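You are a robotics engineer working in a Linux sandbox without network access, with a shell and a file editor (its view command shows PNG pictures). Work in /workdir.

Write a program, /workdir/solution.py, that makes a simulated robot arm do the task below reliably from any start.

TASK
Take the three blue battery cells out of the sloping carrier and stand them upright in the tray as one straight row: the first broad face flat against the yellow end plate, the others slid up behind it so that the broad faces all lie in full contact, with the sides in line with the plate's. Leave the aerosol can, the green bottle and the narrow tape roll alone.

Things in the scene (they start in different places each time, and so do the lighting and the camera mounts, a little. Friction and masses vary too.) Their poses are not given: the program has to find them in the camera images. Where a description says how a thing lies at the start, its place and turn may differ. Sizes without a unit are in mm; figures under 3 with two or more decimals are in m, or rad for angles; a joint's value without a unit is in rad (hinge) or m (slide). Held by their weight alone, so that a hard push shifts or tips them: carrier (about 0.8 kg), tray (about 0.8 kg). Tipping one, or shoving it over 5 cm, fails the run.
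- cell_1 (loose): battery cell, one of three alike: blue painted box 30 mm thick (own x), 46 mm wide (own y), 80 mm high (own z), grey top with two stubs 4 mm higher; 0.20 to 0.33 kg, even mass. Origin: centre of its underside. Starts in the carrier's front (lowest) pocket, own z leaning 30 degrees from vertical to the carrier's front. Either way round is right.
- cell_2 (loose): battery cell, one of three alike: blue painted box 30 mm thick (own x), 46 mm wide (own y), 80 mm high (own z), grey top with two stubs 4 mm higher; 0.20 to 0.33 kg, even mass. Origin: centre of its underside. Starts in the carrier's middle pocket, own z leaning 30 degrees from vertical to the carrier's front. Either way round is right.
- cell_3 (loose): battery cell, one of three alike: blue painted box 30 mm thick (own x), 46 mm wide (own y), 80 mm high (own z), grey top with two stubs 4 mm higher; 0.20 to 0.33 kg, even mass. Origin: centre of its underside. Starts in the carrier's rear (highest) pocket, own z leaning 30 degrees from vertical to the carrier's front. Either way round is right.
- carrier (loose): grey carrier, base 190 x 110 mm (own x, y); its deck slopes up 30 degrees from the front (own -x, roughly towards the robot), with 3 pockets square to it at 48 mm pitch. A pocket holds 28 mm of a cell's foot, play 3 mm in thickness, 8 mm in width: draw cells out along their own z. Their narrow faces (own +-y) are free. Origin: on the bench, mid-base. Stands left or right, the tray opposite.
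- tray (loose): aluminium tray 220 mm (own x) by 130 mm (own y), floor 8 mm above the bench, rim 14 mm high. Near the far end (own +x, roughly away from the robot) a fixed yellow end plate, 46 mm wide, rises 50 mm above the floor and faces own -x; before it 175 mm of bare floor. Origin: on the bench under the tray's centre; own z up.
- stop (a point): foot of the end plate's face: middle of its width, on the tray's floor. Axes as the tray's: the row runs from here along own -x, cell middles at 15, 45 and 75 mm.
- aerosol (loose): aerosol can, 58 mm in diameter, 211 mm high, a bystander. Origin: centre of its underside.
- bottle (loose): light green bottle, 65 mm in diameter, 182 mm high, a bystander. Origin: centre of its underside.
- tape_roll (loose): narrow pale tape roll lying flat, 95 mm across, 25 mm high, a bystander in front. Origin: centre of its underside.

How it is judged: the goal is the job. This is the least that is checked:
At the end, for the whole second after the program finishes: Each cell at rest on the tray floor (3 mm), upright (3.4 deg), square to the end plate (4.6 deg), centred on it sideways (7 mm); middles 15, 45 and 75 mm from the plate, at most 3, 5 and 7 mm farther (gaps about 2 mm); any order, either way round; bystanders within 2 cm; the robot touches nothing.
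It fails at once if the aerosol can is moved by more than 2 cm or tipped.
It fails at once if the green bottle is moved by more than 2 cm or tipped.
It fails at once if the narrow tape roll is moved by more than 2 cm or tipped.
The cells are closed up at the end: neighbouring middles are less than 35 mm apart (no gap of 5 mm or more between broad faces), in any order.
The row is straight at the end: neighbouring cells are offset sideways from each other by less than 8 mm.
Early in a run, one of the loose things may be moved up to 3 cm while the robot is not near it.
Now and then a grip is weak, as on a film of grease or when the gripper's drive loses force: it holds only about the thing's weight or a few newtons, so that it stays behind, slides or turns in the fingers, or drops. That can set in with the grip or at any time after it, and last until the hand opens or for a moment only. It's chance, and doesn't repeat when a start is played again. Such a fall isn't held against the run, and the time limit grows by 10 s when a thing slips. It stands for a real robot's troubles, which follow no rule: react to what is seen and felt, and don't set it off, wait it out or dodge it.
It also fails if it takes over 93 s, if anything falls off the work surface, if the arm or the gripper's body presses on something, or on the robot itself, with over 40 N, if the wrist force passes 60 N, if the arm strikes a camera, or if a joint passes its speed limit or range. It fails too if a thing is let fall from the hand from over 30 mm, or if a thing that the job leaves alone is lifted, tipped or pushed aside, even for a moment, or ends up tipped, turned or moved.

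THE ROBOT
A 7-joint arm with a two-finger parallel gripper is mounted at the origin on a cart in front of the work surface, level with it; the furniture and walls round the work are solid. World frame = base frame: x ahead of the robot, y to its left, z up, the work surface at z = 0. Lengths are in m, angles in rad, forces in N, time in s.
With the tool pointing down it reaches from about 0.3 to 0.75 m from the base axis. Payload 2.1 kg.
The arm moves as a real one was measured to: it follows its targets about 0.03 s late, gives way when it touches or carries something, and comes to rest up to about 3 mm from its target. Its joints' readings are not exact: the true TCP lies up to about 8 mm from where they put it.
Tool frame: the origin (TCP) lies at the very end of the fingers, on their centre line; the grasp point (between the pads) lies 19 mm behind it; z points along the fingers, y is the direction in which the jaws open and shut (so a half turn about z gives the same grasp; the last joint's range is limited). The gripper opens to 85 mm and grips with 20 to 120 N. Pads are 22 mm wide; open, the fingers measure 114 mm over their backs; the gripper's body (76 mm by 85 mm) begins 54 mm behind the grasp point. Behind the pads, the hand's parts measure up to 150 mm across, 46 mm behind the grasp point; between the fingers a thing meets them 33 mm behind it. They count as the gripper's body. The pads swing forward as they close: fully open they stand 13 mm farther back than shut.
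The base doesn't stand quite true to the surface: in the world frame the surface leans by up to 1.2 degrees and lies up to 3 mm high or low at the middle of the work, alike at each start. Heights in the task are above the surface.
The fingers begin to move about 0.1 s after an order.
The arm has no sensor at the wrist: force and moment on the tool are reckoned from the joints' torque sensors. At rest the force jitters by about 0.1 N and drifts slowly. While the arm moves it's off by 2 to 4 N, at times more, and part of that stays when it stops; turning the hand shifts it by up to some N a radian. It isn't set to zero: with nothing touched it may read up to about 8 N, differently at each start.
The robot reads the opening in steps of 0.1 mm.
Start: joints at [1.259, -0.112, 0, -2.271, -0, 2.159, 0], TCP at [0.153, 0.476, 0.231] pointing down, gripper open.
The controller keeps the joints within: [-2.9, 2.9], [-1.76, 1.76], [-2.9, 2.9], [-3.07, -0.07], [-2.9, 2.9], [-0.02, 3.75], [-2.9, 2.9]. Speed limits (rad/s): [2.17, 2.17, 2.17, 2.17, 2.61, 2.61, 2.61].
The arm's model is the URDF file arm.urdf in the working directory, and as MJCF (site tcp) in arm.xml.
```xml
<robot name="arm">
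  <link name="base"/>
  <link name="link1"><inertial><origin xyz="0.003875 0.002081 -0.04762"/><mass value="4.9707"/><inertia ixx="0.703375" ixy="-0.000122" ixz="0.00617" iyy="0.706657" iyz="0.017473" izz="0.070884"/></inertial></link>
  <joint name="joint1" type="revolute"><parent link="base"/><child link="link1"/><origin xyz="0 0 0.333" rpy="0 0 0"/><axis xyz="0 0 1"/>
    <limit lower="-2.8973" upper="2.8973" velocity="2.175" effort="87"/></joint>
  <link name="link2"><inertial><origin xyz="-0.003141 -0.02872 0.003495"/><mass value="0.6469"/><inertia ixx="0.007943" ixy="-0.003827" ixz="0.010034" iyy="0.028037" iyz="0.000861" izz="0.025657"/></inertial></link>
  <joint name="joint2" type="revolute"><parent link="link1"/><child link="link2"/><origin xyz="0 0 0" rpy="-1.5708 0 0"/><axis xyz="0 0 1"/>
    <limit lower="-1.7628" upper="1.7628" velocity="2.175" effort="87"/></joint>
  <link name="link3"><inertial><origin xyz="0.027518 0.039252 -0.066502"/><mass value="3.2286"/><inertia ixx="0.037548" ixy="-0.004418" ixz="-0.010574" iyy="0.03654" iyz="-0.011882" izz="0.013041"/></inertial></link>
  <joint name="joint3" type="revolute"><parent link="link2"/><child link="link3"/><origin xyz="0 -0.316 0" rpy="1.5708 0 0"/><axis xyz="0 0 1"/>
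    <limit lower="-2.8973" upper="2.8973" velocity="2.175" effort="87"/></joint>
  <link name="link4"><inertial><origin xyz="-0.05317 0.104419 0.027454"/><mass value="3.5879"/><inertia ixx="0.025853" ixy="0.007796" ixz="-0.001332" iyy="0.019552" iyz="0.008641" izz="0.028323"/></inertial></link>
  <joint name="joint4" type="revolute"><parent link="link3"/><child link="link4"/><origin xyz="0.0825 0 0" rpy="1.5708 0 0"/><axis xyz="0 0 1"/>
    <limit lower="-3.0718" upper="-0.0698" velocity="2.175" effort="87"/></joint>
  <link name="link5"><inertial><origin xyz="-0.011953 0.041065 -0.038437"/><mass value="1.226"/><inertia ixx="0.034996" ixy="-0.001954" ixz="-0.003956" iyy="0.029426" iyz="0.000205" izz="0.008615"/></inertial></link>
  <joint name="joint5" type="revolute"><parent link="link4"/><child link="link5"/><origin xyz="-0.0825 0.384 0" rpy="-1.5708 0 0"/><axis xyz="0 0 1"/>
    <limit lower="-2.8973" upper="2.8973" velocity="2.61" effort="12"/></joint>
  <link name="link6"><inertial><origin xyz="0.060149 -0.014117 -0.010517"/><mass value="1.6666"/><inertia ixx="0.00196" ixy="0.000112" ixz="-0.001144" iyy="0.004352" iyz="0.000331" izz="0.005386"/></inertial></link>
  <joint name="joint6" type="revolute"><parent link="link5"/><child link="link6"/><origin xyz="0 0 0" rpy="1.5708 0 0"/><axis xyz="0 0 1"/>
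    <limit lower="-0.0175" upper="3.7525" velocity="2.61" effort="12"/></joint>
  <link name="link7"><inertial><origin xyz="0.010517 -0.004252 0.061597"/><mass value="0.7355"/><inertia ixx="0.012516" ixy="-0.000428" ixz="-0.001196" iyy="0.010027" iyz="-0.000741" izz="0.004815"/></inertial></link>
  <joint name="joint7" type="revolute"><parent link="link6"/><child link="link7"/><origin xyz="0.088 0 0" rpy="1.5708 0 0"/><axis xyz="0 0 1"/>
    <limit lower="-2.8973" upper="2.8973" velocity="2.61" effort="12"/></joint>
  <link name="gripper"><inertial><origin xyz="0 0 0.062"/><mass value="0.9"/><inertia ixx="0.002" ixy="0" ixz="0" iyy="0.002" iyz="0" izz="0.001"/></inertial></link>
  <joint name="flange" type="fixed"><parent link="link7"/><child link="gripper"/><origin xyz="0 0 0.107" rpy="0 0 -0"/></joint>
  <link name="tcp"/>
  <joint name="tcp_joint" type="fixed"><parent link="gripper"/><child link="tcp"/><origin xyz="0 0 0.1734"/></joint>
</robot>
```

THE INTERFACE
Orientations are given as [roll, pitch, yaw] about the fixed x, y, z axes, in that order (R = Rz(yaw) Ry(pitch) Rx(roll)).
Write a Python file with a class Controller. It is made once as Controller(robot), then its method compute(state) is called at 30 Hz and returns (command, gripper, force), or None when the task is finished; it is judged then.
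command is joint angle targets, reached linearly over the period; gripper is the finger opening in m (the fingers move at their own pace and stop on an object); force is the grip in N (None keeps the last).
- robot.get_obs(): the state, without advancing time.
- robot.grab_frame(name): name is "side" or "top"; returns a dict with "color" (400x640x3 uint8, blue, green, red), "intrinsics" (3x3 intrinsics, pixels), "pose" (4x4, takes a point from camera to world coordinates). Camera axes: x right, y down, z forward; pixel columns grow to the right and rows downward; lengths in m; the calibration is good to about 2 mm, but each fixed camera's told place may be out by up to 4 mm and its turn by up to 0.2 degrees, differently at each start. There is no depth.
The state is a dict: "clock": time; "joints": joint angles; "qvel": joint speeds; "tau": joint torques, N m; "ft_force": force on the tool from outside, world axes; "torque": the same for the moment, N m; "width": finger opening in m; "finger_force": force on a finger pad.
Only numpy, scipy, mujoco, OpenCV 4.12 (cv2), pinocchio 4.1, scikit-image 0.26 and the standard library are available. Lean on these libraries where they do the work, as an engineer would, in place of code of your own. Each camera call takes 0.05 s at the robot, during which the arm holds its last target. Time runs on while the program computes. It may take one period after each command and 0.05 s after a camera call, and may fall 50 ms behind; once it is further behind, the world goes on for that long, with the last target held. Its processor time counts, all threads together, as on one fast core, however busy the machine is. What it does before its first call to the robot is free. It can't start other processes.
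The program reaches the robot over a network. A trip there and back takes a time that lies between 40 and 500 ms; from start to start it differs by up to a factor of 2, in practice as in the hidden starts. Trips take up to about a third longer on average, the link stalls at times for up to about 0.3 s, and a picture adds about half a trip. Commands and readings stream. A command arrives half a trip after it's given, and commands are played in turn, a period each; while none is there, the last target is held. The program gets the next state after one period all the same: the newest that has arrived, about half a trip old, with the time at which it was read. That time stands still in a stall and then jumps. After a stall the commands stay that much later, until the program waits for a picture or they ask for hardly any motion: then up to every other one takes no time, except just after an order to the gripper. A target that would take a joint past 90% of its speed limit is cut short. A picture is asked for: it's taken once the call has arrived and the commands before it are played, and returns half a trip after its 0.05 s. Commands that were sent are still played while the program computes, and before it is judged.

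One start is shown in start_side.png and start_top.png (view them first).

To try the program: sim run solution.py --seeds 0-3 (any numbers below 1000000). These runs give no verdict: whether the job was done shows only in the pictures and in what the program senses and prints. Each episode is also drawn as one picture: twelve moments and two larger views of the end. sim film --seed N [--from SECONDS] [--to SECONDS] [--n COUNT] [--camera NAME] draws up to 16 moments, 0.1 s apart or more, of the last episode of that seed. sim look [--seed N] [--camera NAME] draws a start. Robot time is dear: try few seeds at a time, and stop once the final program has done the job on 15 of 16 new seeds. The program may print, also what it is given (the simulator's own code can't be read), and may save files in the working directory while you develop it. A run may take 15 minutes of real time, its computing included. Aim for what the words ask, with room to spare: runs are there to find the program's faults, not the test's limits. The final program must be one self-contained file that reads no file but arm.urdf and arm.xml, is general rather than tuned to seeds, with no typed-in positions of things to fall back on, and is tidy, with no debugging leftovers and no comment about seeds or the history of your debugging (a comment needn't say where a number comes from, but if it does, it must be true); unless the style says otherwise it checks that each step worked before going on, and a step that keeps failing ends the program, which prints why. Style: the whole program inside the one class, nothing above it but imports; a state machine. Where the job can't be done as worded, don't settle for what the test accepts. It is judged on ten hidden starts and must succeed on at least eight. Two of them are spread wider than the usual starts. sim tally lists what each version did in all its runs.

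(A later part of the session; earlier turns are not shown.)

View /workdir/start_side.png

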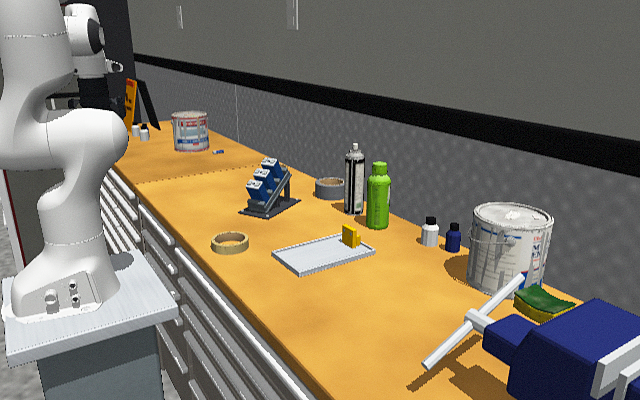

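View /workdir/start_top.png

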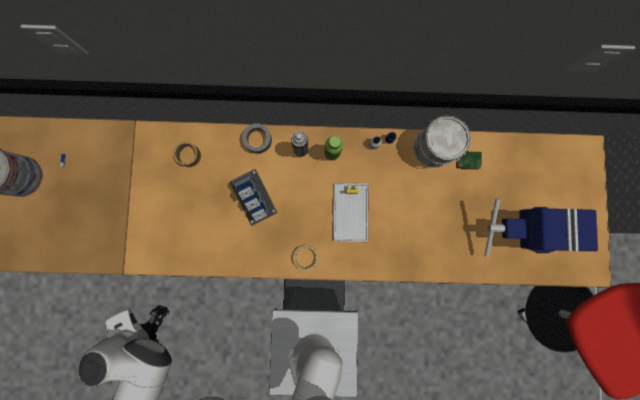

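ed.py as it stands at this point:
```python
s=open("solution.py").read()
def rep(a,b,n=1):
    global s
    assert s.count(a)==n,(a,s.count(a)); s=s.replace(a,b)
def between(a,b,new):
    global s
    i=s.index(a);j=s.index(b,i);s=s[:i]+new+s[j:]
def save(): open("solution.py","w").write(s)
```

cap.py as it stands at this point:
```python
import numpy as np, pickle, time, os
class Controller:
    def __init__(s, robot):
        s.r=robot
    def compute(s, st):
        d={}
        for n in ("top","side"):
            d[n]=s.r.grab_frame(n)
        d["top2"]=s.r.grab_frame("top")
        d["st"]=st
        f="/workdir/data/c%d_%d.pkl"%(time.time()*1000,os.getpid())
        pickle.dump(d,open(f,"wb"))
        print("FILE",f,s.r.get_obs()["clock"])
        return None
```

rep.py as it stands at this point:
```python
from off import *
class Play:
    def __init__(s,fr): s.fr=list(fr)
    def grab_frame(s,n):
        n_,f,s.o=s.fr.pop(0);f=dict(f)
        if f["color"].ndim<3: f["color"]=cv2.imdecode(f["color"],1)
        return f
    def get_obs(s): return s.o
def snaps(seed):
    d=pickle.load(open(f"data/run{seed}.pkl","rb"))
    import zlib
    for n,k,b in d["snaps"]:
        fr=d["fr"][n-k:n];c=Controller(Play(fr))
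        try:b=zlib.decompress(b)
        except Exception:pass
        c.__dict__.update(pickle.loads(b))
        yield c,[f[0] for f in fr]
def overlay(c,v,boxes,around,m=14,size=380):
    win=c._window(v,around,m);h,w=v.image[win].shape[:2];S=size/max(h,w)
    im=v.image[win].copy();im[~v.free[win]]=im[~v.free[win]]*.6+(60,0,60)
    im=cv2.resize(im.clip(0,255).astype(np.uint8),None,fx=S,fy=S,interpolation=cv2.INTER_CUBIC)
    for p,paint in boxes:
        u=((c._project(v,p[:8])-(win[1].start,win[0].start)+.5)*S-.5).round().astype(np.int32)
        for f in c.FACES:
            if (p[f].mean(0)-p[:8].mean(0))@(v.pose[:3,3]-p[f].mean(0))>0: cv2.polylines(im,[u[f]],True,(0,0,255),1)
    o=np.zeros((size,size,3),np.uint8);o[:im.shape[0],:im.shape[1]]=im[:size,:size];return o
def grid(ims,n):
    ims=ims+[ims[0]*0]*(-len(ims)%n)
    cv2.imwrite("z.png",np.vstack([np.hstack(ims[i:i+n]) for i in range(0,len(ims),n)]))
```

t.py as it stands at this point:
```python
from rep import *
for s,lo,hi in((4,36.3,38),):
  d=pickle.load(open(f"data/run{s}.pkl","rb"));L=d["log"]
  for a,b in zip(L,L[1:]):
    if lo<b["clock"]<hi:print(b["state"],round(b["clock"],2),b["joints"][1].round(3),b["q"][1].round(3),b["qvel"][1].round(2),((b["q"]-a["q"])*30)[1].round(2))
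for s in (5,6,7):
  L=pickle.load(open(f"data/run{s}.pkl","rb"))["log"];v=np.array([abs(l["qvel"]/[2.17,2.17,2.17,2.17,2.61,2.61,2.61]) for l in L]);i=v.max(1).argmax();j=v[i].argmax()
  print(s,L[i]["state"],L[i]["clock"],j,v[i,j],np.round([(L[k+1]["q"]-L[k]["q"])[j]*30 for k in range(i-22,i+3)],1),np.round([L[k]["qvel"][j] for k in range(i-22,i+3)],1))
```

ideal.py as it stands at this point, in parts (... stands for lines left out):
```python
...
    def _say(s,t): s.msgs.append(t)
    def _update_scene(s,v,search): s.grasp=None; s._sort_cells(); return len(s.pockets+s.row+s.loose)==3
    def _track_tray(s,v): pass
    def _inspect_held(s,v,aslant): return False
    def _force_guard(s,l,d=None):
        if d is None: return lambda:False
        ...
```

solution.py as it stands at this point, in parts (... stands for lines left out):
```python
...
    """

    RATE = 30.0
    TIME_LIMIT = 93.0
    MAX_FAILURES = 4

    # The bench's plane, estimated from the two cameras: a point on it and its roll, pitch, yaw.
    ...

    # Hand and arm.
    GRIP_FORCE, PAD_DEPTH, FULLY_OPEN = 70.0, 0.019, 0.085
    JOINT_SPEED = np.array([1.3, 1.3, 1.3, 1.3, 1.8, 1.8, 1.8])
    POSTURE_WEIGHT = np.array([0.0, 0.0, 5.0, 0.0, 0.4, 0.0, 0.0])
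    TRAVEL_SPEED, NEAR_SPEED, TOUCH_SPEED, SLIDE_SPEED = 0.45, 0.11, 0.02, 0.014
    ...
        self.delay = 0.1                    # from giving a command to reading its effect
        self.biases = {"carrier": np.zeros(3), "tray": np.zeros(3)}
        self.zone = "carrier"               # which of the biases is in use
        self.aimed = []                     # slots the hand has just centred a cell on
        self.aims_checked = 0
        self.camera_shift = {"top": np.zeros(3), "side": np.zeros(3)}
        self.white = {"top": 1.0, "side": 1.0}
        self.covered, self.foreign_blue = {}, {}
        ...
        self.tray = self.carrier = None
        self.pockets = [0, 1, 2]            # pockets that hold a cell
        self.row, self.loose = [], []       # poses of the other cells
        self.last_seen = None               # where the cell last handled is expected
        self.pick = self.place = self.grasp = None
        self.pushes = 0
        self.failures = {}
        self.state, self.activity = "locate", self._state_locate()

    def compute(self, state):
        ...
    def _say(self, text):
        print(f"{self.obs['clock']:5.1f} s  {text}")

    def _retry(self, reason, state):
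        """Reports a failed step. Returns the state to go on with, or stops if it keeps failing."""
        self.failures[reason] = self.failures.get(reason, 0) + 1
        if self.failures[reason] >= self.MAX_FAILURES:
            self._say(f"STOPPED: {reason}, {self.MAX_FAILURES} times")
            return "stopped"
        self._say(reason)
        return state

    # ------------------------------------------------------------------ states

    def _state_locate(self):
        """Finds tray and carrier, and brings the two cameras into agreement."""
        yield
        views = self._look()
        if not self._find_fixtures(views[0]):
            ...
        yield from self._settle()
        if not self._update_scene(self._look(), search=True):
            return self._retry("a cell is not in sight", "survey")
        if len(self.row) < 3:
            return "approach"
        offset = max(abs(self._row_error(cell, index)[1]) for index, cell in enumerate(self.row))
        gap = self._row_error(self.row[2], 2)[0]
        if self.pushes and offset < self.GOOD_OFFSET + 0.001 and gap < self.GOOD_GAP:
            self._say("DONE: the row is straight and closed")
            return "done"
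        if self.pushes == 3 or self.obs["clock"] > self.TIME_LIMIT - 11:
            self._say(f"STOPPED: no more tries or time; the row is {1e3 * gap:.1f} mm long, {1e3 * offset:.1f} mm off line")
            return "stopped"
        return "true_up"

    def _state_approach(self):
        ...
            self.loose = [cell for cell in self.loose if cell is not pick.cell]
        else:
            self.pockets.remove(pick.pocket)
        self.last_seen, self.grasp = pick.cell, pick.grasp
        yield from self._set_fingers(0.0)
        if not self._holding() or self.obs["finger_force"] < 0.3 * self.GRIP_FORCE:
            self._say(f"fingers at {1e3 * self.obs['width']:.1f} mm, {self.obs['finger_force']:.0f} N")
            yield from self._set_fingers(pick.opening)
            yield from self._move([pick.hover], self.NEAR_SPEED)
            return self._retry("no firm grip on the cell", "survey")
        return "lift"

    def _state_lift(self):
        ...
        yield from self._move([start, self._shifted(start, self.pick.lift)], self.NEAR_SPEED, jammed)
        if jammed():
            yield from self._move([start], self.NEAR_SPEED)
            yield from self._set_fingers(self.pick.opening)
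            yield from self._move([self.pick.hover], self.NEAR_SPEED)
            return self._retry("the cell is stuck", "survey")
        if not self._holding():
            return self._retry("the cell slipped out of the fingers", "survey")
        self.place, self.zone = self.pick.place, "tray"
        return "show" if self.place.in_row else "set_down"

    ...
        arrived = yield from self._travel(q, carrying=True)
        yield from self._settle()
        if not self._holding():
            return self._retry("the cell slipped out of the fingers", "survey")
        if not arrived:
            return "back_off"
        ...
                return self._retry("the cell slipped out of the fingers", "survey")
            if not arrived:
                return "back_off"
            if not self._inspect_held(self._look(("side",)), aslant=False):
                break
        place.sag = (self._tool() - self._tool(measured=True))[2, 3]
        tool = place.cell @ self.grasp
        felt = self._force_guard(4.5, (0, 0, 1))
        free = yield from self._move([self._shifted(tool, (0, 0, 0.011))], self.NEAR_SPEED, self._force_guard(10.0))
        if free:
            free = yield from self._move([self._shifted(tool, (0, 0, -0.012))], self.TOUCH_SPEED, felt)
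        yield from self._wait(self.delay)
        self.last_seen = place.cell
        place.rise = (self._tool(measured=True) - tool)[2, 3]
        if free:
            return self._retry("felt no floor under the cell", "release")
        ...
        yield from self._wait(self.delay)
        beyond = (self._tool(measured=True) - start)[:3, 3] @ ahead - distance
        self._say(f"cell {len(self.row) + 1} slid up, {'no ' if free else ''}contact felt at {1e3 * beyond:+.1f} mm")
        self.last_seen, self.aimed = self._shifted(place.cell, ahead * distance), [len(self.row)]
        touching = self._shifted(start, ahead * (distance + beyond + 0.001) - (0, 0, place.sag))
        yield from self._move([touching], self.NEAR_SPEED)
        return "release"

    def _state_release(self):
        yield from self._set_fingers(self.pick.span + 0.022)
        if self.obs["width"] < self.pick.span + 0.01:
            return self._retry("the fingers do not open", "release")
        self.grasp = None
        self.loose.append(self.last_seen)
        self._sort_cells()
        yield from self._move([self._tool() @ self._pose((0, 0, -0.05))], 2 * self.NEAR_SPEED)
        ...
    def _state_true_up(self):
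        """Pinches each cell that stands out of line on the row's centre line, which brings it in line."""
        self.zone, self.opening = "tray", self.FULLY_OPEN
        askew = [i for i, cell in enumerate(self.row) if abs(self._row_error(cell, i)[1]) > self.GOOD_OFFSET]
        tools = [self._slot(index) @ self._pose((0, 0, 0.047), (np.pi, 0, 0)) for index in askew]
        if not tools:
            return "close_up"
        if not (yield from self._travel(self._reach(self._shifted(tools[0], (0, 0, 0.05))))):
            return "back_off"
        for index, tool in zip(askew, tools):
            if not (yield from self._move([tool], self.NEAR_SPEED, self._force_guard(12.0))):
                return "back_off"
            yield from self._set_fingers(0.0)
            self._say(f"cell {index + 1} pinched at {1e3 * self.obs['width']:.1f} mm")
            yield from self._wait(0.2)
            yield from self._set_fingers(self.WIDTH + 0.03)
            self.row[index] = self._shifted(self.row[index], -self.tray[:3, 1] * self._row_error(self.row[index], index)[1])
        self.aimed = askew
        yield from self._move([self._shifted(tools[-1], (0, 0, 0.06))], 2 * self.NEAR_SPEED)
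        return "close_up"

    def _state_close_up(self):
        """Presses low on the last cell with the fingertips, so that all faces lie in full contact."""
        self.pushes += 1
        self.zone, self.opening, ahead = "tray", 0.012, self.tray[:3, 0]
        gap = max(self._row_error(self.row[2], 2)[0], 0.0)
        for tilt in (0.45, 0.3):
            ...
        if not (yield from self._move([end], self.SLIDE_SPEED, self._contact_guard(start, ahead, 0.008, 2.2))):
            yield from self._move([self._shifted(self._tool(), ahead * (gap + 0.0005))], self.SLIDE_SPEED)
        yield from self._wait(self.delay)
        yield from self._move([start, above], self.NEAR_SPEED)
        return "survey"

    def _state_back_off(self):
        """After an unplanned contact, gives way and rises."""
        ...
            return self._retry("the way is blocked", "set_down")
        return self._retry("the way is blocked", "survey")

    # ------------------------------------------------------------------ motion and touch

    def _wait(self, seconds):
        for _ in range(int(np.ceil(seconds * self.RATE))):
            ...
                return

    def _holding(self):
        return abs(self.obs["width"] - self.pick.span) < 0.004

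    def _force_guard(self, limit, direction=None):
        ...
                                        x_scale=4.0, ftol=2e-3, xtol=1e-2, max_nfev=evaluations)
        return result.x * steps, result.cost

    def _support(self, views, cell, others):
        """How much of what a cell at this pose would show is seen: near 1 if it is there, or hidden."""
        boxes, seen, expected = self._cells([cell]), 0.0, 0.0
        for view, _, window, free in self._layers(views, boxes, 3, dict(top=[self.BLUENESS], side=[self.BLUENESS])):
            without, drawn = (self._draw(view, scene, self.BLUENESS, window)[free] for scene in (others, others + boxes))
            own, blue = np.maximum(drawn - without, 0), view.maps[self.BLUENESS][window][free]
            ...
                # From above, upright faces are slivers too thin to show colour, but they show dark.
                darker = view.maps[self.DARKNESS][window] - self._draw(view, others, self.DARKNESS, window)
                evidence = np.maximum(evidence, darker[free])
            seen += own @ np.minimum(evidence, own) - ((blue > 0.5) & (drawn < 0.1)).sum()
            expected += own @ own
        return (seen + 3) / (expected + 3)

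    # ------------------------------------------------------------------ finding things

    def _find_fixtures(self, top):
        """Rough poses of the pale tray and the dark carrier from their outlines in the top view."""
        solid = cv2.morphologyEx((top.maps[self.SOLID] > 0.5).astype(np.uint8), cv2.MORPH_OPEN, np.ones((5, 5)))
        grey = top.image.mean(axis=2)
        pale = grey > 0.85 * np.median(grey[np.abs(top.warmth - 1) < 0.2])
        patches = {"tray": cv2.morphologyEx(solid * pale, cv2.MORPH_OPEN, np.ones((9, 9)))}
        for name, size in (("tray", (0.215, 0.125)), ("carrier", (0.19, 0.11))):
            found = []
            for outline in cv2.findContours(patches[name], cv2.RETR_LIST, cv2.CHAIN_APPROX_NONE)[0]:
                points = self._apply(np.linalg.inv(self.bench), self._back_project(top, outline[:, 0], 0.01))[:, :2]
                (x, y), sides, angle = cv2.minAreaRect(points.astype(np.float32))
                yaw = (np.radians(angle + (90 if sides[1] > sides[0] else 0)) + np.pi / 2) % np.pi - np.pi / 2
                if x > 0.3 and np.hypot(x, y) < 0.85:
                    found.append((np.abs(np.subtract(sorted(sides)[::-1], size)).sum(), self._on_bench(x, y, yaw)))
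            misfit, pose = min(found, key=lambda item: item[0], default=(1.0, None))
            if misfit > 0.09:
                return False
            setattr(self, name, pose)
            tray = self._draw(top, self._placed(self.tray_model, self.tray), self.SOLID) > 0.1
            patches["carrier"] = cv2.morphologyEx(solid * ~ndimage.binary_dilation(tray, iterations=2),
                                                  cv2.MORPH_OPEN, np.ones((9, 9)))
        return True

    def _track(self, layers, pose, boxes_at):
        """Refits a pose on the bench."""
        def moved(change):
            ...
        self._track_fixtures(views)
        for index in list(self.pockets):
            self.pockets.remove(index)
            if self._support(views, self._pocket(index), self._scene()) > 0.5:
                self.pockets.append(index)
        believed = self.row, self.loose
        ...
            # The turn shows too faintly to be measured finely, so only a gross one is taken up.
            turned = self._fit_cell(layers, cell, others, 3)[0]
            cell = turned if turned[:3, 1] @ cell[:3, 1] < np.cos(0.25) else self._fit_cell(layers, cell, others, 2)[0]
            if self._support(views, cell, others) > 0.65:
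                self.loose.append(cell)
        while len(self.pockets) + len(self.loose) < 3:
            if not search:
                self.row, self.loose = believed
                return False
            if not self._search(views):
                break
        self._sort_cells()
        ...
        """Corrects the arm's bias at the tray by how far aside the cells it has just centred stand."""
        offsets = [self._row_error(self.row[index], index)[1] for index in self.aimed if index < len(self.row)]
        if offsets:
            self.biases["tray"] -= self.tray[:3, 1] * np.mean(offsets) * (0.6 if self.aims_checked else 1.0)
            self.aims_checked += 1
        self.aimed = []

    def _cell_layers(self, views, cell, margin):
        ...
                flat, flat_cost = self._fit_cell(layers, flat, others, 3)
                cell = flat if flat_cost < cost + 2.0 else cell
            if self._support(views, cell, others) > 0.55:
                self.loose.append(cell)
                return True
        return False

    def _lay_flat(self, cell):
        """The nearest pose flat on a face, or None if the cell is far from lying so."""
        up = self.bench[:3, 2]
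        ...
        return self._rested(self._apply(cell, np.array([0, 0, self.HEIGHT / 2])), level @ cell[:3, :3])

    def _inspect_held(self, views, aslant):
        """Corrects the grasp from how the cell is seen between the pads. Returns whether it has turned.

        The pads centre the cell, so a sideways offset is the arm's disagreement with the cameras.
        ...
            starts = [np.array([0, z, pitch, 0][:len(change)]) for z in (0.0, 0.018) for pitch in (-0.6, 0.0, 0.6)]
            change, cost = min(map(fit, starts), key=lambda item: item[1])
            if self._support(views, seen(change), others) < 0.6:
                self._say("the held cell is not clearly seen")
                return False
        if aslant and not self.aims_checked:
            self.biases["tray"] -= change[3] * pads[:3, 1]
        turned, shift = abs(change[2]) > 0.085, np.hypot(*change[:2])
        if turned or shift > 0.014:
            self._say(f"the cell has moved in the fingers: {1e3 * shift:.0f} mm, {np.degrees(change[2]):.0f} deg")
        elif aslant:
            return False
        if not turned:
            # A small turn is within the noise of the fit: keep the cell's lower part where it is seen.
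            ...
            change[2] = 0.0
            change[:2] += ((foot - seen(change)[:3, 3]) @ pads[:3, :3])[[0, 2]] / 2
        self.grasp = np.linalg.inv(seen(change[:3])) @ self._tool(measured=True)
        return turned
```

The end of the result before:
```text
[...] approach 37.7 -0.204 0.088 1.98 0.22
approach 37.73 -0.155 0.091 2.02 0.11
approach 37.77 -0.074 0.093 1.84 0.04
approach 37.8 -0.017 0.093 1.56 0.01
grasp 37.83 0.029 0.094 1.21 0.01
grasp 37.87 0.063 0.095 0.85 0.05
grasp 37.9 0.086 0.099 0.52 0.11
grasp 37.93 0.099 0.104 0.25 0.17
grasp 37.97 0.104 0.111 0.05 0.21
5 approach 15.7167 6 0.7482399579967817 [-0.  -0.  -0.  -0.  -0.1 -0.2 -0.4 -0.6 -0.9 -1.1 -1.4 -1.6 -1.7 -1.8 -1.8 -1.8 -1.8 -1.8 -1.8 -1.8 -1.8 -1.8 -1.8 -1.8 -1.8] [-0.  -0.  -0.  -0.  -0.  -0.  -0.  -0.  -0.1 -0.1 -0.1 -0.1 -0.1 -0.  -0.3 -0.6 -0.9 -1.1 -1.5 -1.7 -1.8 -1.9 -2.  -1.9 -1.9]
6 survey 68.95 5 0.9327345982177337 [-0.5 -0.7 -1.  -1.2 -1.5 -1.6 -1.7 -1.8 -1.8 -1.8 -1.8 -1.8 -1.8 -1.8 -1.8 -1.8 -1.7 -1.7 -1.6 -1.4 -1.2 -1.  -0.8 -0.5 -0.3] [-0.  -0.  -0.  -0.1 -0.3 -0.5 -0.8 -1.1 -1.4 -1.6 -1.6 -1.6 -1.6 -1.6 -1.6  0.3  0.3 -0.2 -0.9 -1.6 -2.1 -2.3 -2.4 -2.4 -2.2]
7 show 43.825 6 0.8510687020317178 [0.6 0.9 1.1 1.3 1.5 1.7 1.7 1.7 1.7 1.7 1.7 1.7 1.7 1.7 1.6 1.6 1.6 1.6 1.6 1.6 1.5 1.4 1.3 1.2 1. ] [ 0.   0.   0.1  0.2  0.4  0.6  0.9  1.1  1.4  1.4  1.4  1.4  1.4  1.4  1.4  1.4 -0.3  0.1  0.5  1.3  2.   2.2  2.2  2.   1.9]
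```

```bash
cd /workdir; python - <<'E'
from ed import *
import ed
rep("JOINT_SPEED = np.array([1.3, 1.3, 1.3, 1.3, 1.8, 1.8, 1.8])","JOINT_SPEED = np.array([1.1, 1.1, 1.1, 1.1, 1.45, 1.45, 1.45])   # the arm overshoots these after a stall")
rep("    TIME_LIMIT = 93.0\n","    TIME_LIMIT, SLIP_ALLOWANCE = 93.0, 10.0\n")
rep("        self.aims_checked = 0\n","        self.aims = []                      # the tray bias as each check of the row has measured it\n")
rep("        self.last_seen = None               # where the cell last handled is expected\n","")
rep("        self.pushes = 0\n","        self.pushes = 0\n        self.deadline = self.TIME_LIMIT\n")
rep("    def _retry(self",'''    def _time_left(self):
        return self.deadline - self.obs["clock"]

    def _stop(self, reason):
        self._say("STOPPED: " + reason)
        return "stopped"

    def _retry(self''')
rep('''            self._say(f"STOPPED: {reason}, {self.MAX_FAILURES} times")
            return "stopped"
''','''            return self._stop(f"{reason}, {self.MAX_FAILURES} times")
''')
rep('''        return state

''','''        return state

    def _lost_cell(self):
        self.deadline, self.grasp = self.TIME_LIMIT + self.SLIP_ALLOWANCE, None
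        return self._retry("the cell slipped out of the fingers", "survey")

''')
ed.s=ed.s.replace('''    return self._retry("the cell slipped out of the fingers", "survey")
        ''','''    return self._lost_cell()
        ''')
rep('''self.grasp = self.TIME_LIMIT + self.SLIP_ALLOWANCE, None
        return self._retry("the cell slipped''','''self.grasp = self.TIME_LIMIT + self.SLIP_ALLOWANCE, None
        return self._retry("the cell slipped''')
rep('''        if len(self.row) < 3:
            return "approach"
''','''        self.failures.pop("a cell is not in sight", None)
        if len(self.row) < 3:
            return "approach"
''')
between("        if self.pushes == 3 or","        return \"true_up\"",'''        if self.pushes == 3 or self._time_left() < 7.5:
            return self._stop(f"no tries or time left; the row is {1e3 * gap:.1f} mm too long, {1e3 * offset:.1f} mm off line")
''')
rep("        self.last_seen, self.grasp = pick.cell, pick.grasp\n","        self.grasp = pick.grasp\n")
rep('''if not self._holding() or self.obs["finger_force"]''','''if abs(self.obs["width"] - pick.span) > 0.004 or self.obs["finger_force"]''')
rep('''            yield from self._set_fingers(pick.opening)
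            yield from self._move([pick.hover], self.NEAR_SPEED)
            return self._retry("no firm grip on the cell", "survey")
''','''            return (yield from self._let_be("no firm grip on the cell"))
''')
rep('''            yield from self._set_fingers(self.pick.opening)
            yield from self._move([self.pick.hover], self.NEAR_SPEED)
            return self._retry("the cell is stuck", "survey")
''','''            return (yield from self._let_be("the cell is stuck"))
''')
rep('''    # ------------------------------------------------------------------ motion and touch
''','''    def _let_be(self, reason):
        """Gives up a grasp before the cell has left its place."""
        yield from self._set_fingers(self.pick.opening)
        yield from self._move([self.pick.hover], self.NEAR_SPEED)
        if self.pick.pocket is None:
            self.loose.append(self.pick.cell)
        self.grasp = None
        return self._retry(reason, "survey")

    # ------------------------------------------------------------------ motion and touch
''')
rep('''return abs(self.obs["width"] - self.pick.span) < 0.004''','''return self.obs["width"] > 0.02''')
rep('''            if not self._inspect_held(self._look(("side",)), aslant=False):
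                break
''','''            seat = self._inspect_held(self._look(("side",)), aslant=False)
            if seat != "turned":
                break
''')
between("        free = yield from self._move([self._shifted(tool, (0, 0, 0.011))]","        if free:\n            free = yield",'''        free = True
        if seat == "steady":
            free = yield from self._move([self._shifted(tool, (0, 0, 0.011))], self.NEAR_SPEED, self._force_guard(10.0))
''')
rep("        self.last_seen = place.cell\n","")
rep('''        self.last_seen, self.aimed = self._shifted(place.cell, ahead * distance), [len(self.row)]
''','''        self.aimed = [len(self.row)] if start[2, 2] < -0.98 else []
''')
rep('''        yield from self._move([touching], self.NEAR_SPEED)
''','''        yield from self._move([touching], self.NEAR_SPEED)
        place.cell = self._shifted(place.cell, ahead * distance)
''')
rep("self.loose.append(self.last_seen)","self.loose.append(self.place.cell)")
rep("# slots the hand has just centred a cell on","# slots that the upright hand has just centred a cell on")
rep('''        askew = [i for i, cell in enumerate(self.row) if abs(self._row_error(cell, i)[1]) > self.GOOD_OFFSET]
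''','''        tolerance = self.GOOD_OFFSET if self._time_left() > 18 else 3 * self.GOOD_OFFSET
        askew = [i for i, cell in enumerate(self.row) if abs(self._row_error(cell, i)[1]) > tolerance]
''')
rep('''        for index, tool in zip(askew, tools):
''','''        for index, tool in zip(askew, tools):
            if self._time_left() < 3.5:
                break
''')
rep("self._shifted(tools[-1], (0, 0, 0.06))","self._shifted(self._tool(), (0, 0, 0.06))")
rep('''        self.pushes += 1
''','''        if self._time_left() < 7.0:
            return self._stop("no time left to close the row up")
        self.pushes += 1
''')
rep('''        yield from self._move([start, above], self.NEAR_SPEED)
        return "survey"
''','''        yield from self._move([start, above], self.NEAR_SPEED)
        return "survey" if self._time_left() > 4.0 else self._stop("no time left to check the row")
''')
between("    def _support","        for view, _, window",'''    def _support(self, views, cell, others, exact=True):
        """How much of what a cell at this pose would show is seen: near 1 if it is there, or hidden.

        If `exact`, blue around it that is left unexplained counts against the pose.
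        """
        boxes, seen, expected = self._cells([cell]), 0.0, 0.0
''')
rep("own) - ((blue > 0.5)","own) - exact * ((blue > 0.5)")
rep("if self._support(views, self._pocket(index), self._scene()) > 0.5:","if self._support(views, self._pocket(index), self._scene(), exact=False) > 0.5:")
rep('''            if self._support(views, cell, others) > 0.65:
                self.loose.append(cell)
''','''            self.loose.append(cell)
        for _ in range(len(self.loose)):
            cell = self.loose.pop(0)
            if self._support(views, cell, self._scene(), exact=False) > 0.7:
                self.loose.append(cell)
''')
rep('''            self.biases["tray"] -= self.tray[:3, 1] * np.mean(offsets) * (0.6 if self.aims_checked else 1.0)
            self.aims_checked += 1
''','''            self.aims.append(self.biases["tray"] - self.tray[:3, 1] * np.mean(offsets))
            self.biases["tray"] = np.mean(self.aims[-3:], axis=0)
''')
rep("not self.aims_checked","not self.aims")
rep("between the pads. Returns whether it has turned.",'''between the pads: "steady", "turned" or "unseen".''')
rep('''not clearly seen")
                return False''','''not clearly seen")
                return "unseen"''')
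rep('''        elif aslant:
            return False''','''        elif aslant:
            return "steady"''')
rep("        return turned\n",'''        return "turned" if turned else "steady"\n''')
between("    def _find_fixtures","    def _track(self",'''    def _find_fixtures(self, top):
        """Rough poses of the pale tray and the dark carrier: rectangles of their sizes, with bench around."""
        places = self.grid[:, :, 0]
        pixels = self._project(top, places).astype(np.float32)
        solid, dark = (cv2.remap(top.maps[channel], pixels, None, cv2.INTER_LINEAR) for channel in (self.SOLID, self.DARKNESS))
        offsets = np.mgrid[-15:16, -15:16].T.swapaxes(0, 1) * 0.01
        for name, size, look in (("tray", (0.22, 0.13), 1 - 0.6 * dark), ("carrier", (0.195, 0.115), 0.5 + 0.6 * dark)):
            found = []
            for yaw in np.arange(-1.1, 1.15, 0.1):
                outside = (np.abs(offsets @ self._pose(rpy=(0, 0, yaw))[:2, :2]) - np.divide(size, 2)).max(axis=2)
                inside, around = outside < 0, (outside > 0.004) & (outside < 0.026)
                score = (cv2.filter2D(solid * look, -1, inside / inside.sum(), borderType=cv2.BORDER_CONSTANT)
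                         - cv2.filter2D(solid, -1, around / around.sum(), borderType=cv2.BORDER_CONSTANT))
                score *= np.linalg.norm(places, axis=2) < 0.8
                found.append((score.max(), *places.reshape(-1, 3)[score.argmax(), :2], yaw))
            score, x, y, yaw = max(found)
            if score < 0.45:
                return False
            setattr(self, name, self._on_bench(x, y, yaw))
            solid = solid * (np.linalg.norm(places[..., :2] - (x, y), axis=2) > 0.07)
        return True

''')
save()
E
grep -n "_lost_cell\|slipped out" solution.py
sed -i 's/aims_checked/aims/; s/ last_seen//' dev.py; sed -i 's/aslant): return False/aslant): return "steady"/' ideal.py
sim run cap.py --seeds 16-55 > log2.txt; awk '/^seed/{s=$2; sub(":","",s)} /FILE/{system("mv "$2" data/s"s".pkl")}' log2.txt
cat > t.py <<'E'
from rep import *
ims=[]
for s in range(56):
    c=start(s);v=c._look();ok=c._update_scene(v,False);o=[]
    sup=[]
    for k in range(3):
        c.pockets.remove(k);sup.append(c._support(v,c._pocket(k),c._scene(),False));c.pockets.append(k)
    e=[np.sqrt(np.mean(c._mismatch(c._layers(v,b,3,dict(top=[0],side=[])),c._scene())**2)) for b in(c._tray_boxes(c.tray),c._carrier_boxes(c.carrier))]
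    emp=None
    for k in range(3):
        p=c._plan_pick();c.pick=p;c.place=p.place;c.grasp=p.grasp;c.pockets.remove(p.pocket)
        o.append((p.pocket,round(np.degrees(np.arcsin(p.grasp[0,2]))),p.place.rank,int(c._plan_show() is not None)));c.row.append(c._slot(k))
    f=lambda T:"%.2f %+.2f %+.2f"%(T[0,3],T[1,3],np.arctan2(T[1,0],T[0,0]))
    print(s,ok,f(c.tray),"|",f(c.carrier),"sup %.2f"%min(sup),np.round(e,2),(c.camera_shift["side"]*1e3).round(0),[x for k,x in enumerate(o) if x!=(k,0,0,1)])
    if s>=16:
      c.row=[];b=c._tray_boxes(c.tray)[:2]+c._carrier_boxes(c.carrier)[:1];im=overlay(c,v[0],b,[c._box((.33,-.45,0),(.85,.45,0))],0,380);ims.append(im[:225])
grid(ims,5)
E
OMP_NUM_THREADS=1 python t.py | grep -v expected
```

View /workdir/z.png

```text
123:    def _lost_cell(self):
125:        return self._retry("the cell slipped out of the fingers", "survey")
213:            return self._lost_cell()
225:            return self._lost_cell()
244:                return self._lost_cell()
0 True 0.62 -0.19 +0.11 | 0.55 +0.19 -0.34 sup 0.96 [0.08 0.09] [ 2. -1.  3.] []
1 True 0.59 +0.17 -0.04 | 0.45 -0.16 +0.50 sup 0.97 [0.08 0.09] [-3.  2.  3.] []
2 True 0.54 -0.16 -0.22 | 0.54 +0.27 +0.05 sup 0.90 [0.07 0.11] [ 2. -1. -4.] []
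3 True 0.58 +0.24 -0.17 | 0.47 -0.12 +0.27 sup 0.96 [0.08 0.08] [ 0. -0.  1.] []
4 True 0.50 -0.21 -0.17 | 0.53 +0.24 +0.12 sup 0.90 [0.08 0.1 ] [-2.  1.  1.] []
5 True 0.63 +0.12 -0.23 | 0.58 -0.21 +0.13 sup 0.93 [0.13 0.1 ] [ 0. -0. -4.] []
6 True 0.55 -0.10 -0.08 | 0.53 +0.27 -0.23 sup 0.88 [0.08 0.08] [-0.  0. -4.] []
7 True 0.60 +0.12 +0.16 | 0.47 -0.21 +0.02 sup 0.95 [0.08 0.11] [ 2. -1. -1.] []
8 True 0.55 -0.21 -0.06 | 0.53 +0.23 +0.36 sup 0.90 [0.09 0.1 ] [-2.  1.  2.] [(0, -15, 0, 1), (1, -15, 0, 1)]
9 True 0.52 +0.24 +0.21 | 0.52 -0.18 +0.15 sup 0.94 [0.08 0.1 ] [ 3. -2.  1.] []
10 True 0.56 -0.20 +0.17 | 0.57 +0.09 -0.34 sup 0.97 [0.07 0.09] [ 1. -1. -2.] []
11 True 0.50 -0.17 -0.18 | 0.47 +0.08 -0.65 sup 0.98 [0.07 0.09] [-2.  1. -6.] []
12 True 0.45 +0.33 -0.19 | 0.51 -0.29 -0.09 sup 0.94 [0.07 0.11] [ 1. -1.  1.] []
13 True 0.64 +0.14 -0.25 | 0.57 -0.16 +0.06 sup 0.93 [0.17 0.09] [ 1. -1. -1.] []
14 True 0.54 +0.22 +0.11 | 0.50 -0.11 +0.40 sup 0.95 [0.08 0.09] [-1.  0.  3.] []
15 True 0.54 -0.33 -0.08 | 0.55 +0.21 -0.28 sup 0.88 [0.09 0.09] [-0.  0.  3.] []
16 True 0.46 +0.29 +0.18 | 0.61 -0.26 -0.46 sup 0.95 [0.08 0.09] [ 0. -0. -2.] []
17 True 0.44 -0.26 +0.05 | 0.51 +0.13 +0.00 sup 0.92 [0.08 0.12] [-1.  1.  3.] []
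18 True 0.49 +0.19 +0.04 | 0.55 -0.10 -0.35 sup 0.95 [0.08 0.1 ] [ 1. -1. -3.] []
19 True 0.57 +0.24 +0.02 | 0.54 -0.26 -0.11 sup 0.94 [0.09 0.11] [-0.  0.  1.] []
20 True 0.46 +0.17 +0.24 | 0.57 -0.30 +0.16 sup 0.85 [0.08 0.09] [ 1. -1. -1.] []
21 True 0.47 -0.26 -0.19 | 0.54 +0.09 -0.62 sup 0.97 [0.07 0.08] [ 1. -1.  8.] []
22 True 0.49 +0.21 +0.17 | 0.58 -0.11 -0.24 sup 0.91 [0.08 0.09] [ 1. -0. -2.] [(0, -15, 0, 1)]
23 True 0.64 -0.10 -0.14 | 0.57 +0.24 -0.43 sup 0.93 [0.08 0.08] [ 2. -1. -1.] []
24 True 0.48 +0.28 -0.21 | 0.50 -0.11 +0.10 sup 0.91 [0.07 0.1 ] [-2.  1.  5.] []
25 True 0.59 -0.20 +0.14 | 0.64 +0.04 -0.17 sup 0.88 [0.08 0.1 ] [-0.  0. -6.] []
26 True 0.59 -0.17 -0.17 | 0.56 +0.12 -0.29 sup 0.92 [0.08 0.09] [-1.  1.  2.] []
27 True 0.56 +0.21 -0.15 | 0.62 -0.29 +0.15 sup 0.93 [0.07 0.11] [ 1. -1. -1.] []
28 True 0.46 -0.28 +0.23 | 0.49 +0.27 +0.28 sup 0.94 [0.07 0.09] [-0.  0.  3.] []
29 True 0.48 -0.12 -0.06 | 0.60 +0.11 -0.15 sup 0.95 [0.08 0.11] [-1.  1. -1.] []
30 True 0.62 -0.12 -0.19 | 0.47 +0.26 +0.56 sup 0.94 [0.08 0.09] [-1.  0. -2.] [(0, -15, 0, 1), (1, -15, 0, 1)]
31 True 0.63 +0.05 -0.16 | 0.61 -0.29 -0.17 sup 0.93 [0.08 0.1 ] [ 2. -1.  5.] []
32 True 0.44 +0.32 +0.08 | 0.49 -0.22 -0.63 sup 0.94 [0.08 0.07] [-1.  0.  0.] []
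33 True 0.49 +0.31 +0.02 | 0.58 -0.16 +0.16 sup 0.87 [0.08 0.08] [ 0. -0.  2.] []
34 True 0.58 -0.07 +0.20 | 0.50 +0.17 +0.07 sup 0.87 [0.06 0.11] [-1.  1. -2.] []
35 True 0.48 +0.21 +0.21 | 0.43 -0.28 +0.32 sup 0.88 [0.07 0.09] [ 0. -0.  3.] []
36 True 0.52 -0.18 +0.19 | 0.52 +0.11 -0.43 sup 0.93 [0.07 0.09] [-1.  1. -3.] []
37 True 0.63 +0.12 -0.22 | 0.61 -0.17 -0.16 sup 0.90 [0.11 0.11] [ 1. -0. -0.] []
38 True 0.58 -0.30 -0.01 | 0.57 +0.26 -0.00 sup 0.86 [0.09 0.12] [-2.  1. -2.] []
39 True 0.58 +0.27 -0.14 | 0.51 -0.07 +0.18 sup 0.87 [0.08 0.1 ] [-0.  0. -0.] []
40 True 0.51 +0.16 -0.08 | 0.50 -0.13 -0.21 sup 0.94 [0.07 0.1 ] [-3.  1. -9.] [(0, -15, 0, 1), (1, -15, 0, 1), (2, -15, 0, 1)]
41 True 0.57 -0.22 +0.05 | 0.56 +0.15 +0.37 sup 0.83 [0.08 0.09] [-1.  1. -1.] [(1, 0, 0, 1), (0, -45, 0, 1)]
42 True 0.55 -0.13 +0.14 | 0.62 +0.09 -0.35 sup 0.86 [0.08 0.07] [ 1. -0. -5.] []
43 True 0.48 -0.20 -0.11 | 0.56 +0.13 -0.18 sup 0.94 [0.09 0.1 ] [-3.  2.  2.] []
44 True 0.62 -0.06 -0.08 | 0.45 +0.27 +0.34 sup 0.95 [0.08 0.1 ] [ 0. -0.  2.] []
45 True 0.50 -0.25 +0.05 | 0.59 +0.18 +0.50 sup 0.89 [0.08 0.08] [ 6. -3. -3.] []
46 True 0.52 -0.32 +0.14 | 0.61 +0.14 -0.21 sup 0.90 [0.08 0.1 ] [ 2. -2. -6.] []
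47 True 0.50 -0.31 +0.18 | 0.47 +0.25 -0.28 sup 0.93 [0.08 0.09] [ 1. -1.  3.] []
48 True 0.61 -0.24 +0.01 | 0.58 +0.22 -0.05 sup 0.87 [0.09 0.12] [ 1. -1. -6.] []
49 True 0.56 -0.11 +0.25 | 0.54 +0.24 -0.03 sup 0.78 [0.07 0.12] [-1.  1. -4.] []
50 True 0.54 -0.21 +0.03 | 0.59 +0.32 +0.26 sup 0.94 [0.08 0.1 ] [-0.  0. -2.] []
51 True 0.61 +0.07 +0.12 | 0.60 -0.16 +0.34 sup 0.90 [0.08 0.09] [-0.  0. -1.] []
52 True 0.58 +0.18 -0.24 | 0.49 -0.21 -0.02 sup 0.95 [0.07 0.11] [-0.  0. -5.] []
53 True 0.52 +0.11 +0.10 | 0.58 -0.15 +0.29 sup 0.93 [0.08 0.09] [-2.  1. -5.] []
54 True 0.59 +0.15 -0.18 | 0.47 -0.24 +0.19 sup 0.95 [0.07 0.09] [ 4. -2.  1.] []
55 True 0.57 +0.13 +0.22 | 0.56 -0.20 +0.11 sup 0.92 [0.08 0.09] [-1.  1. -4.] []
```

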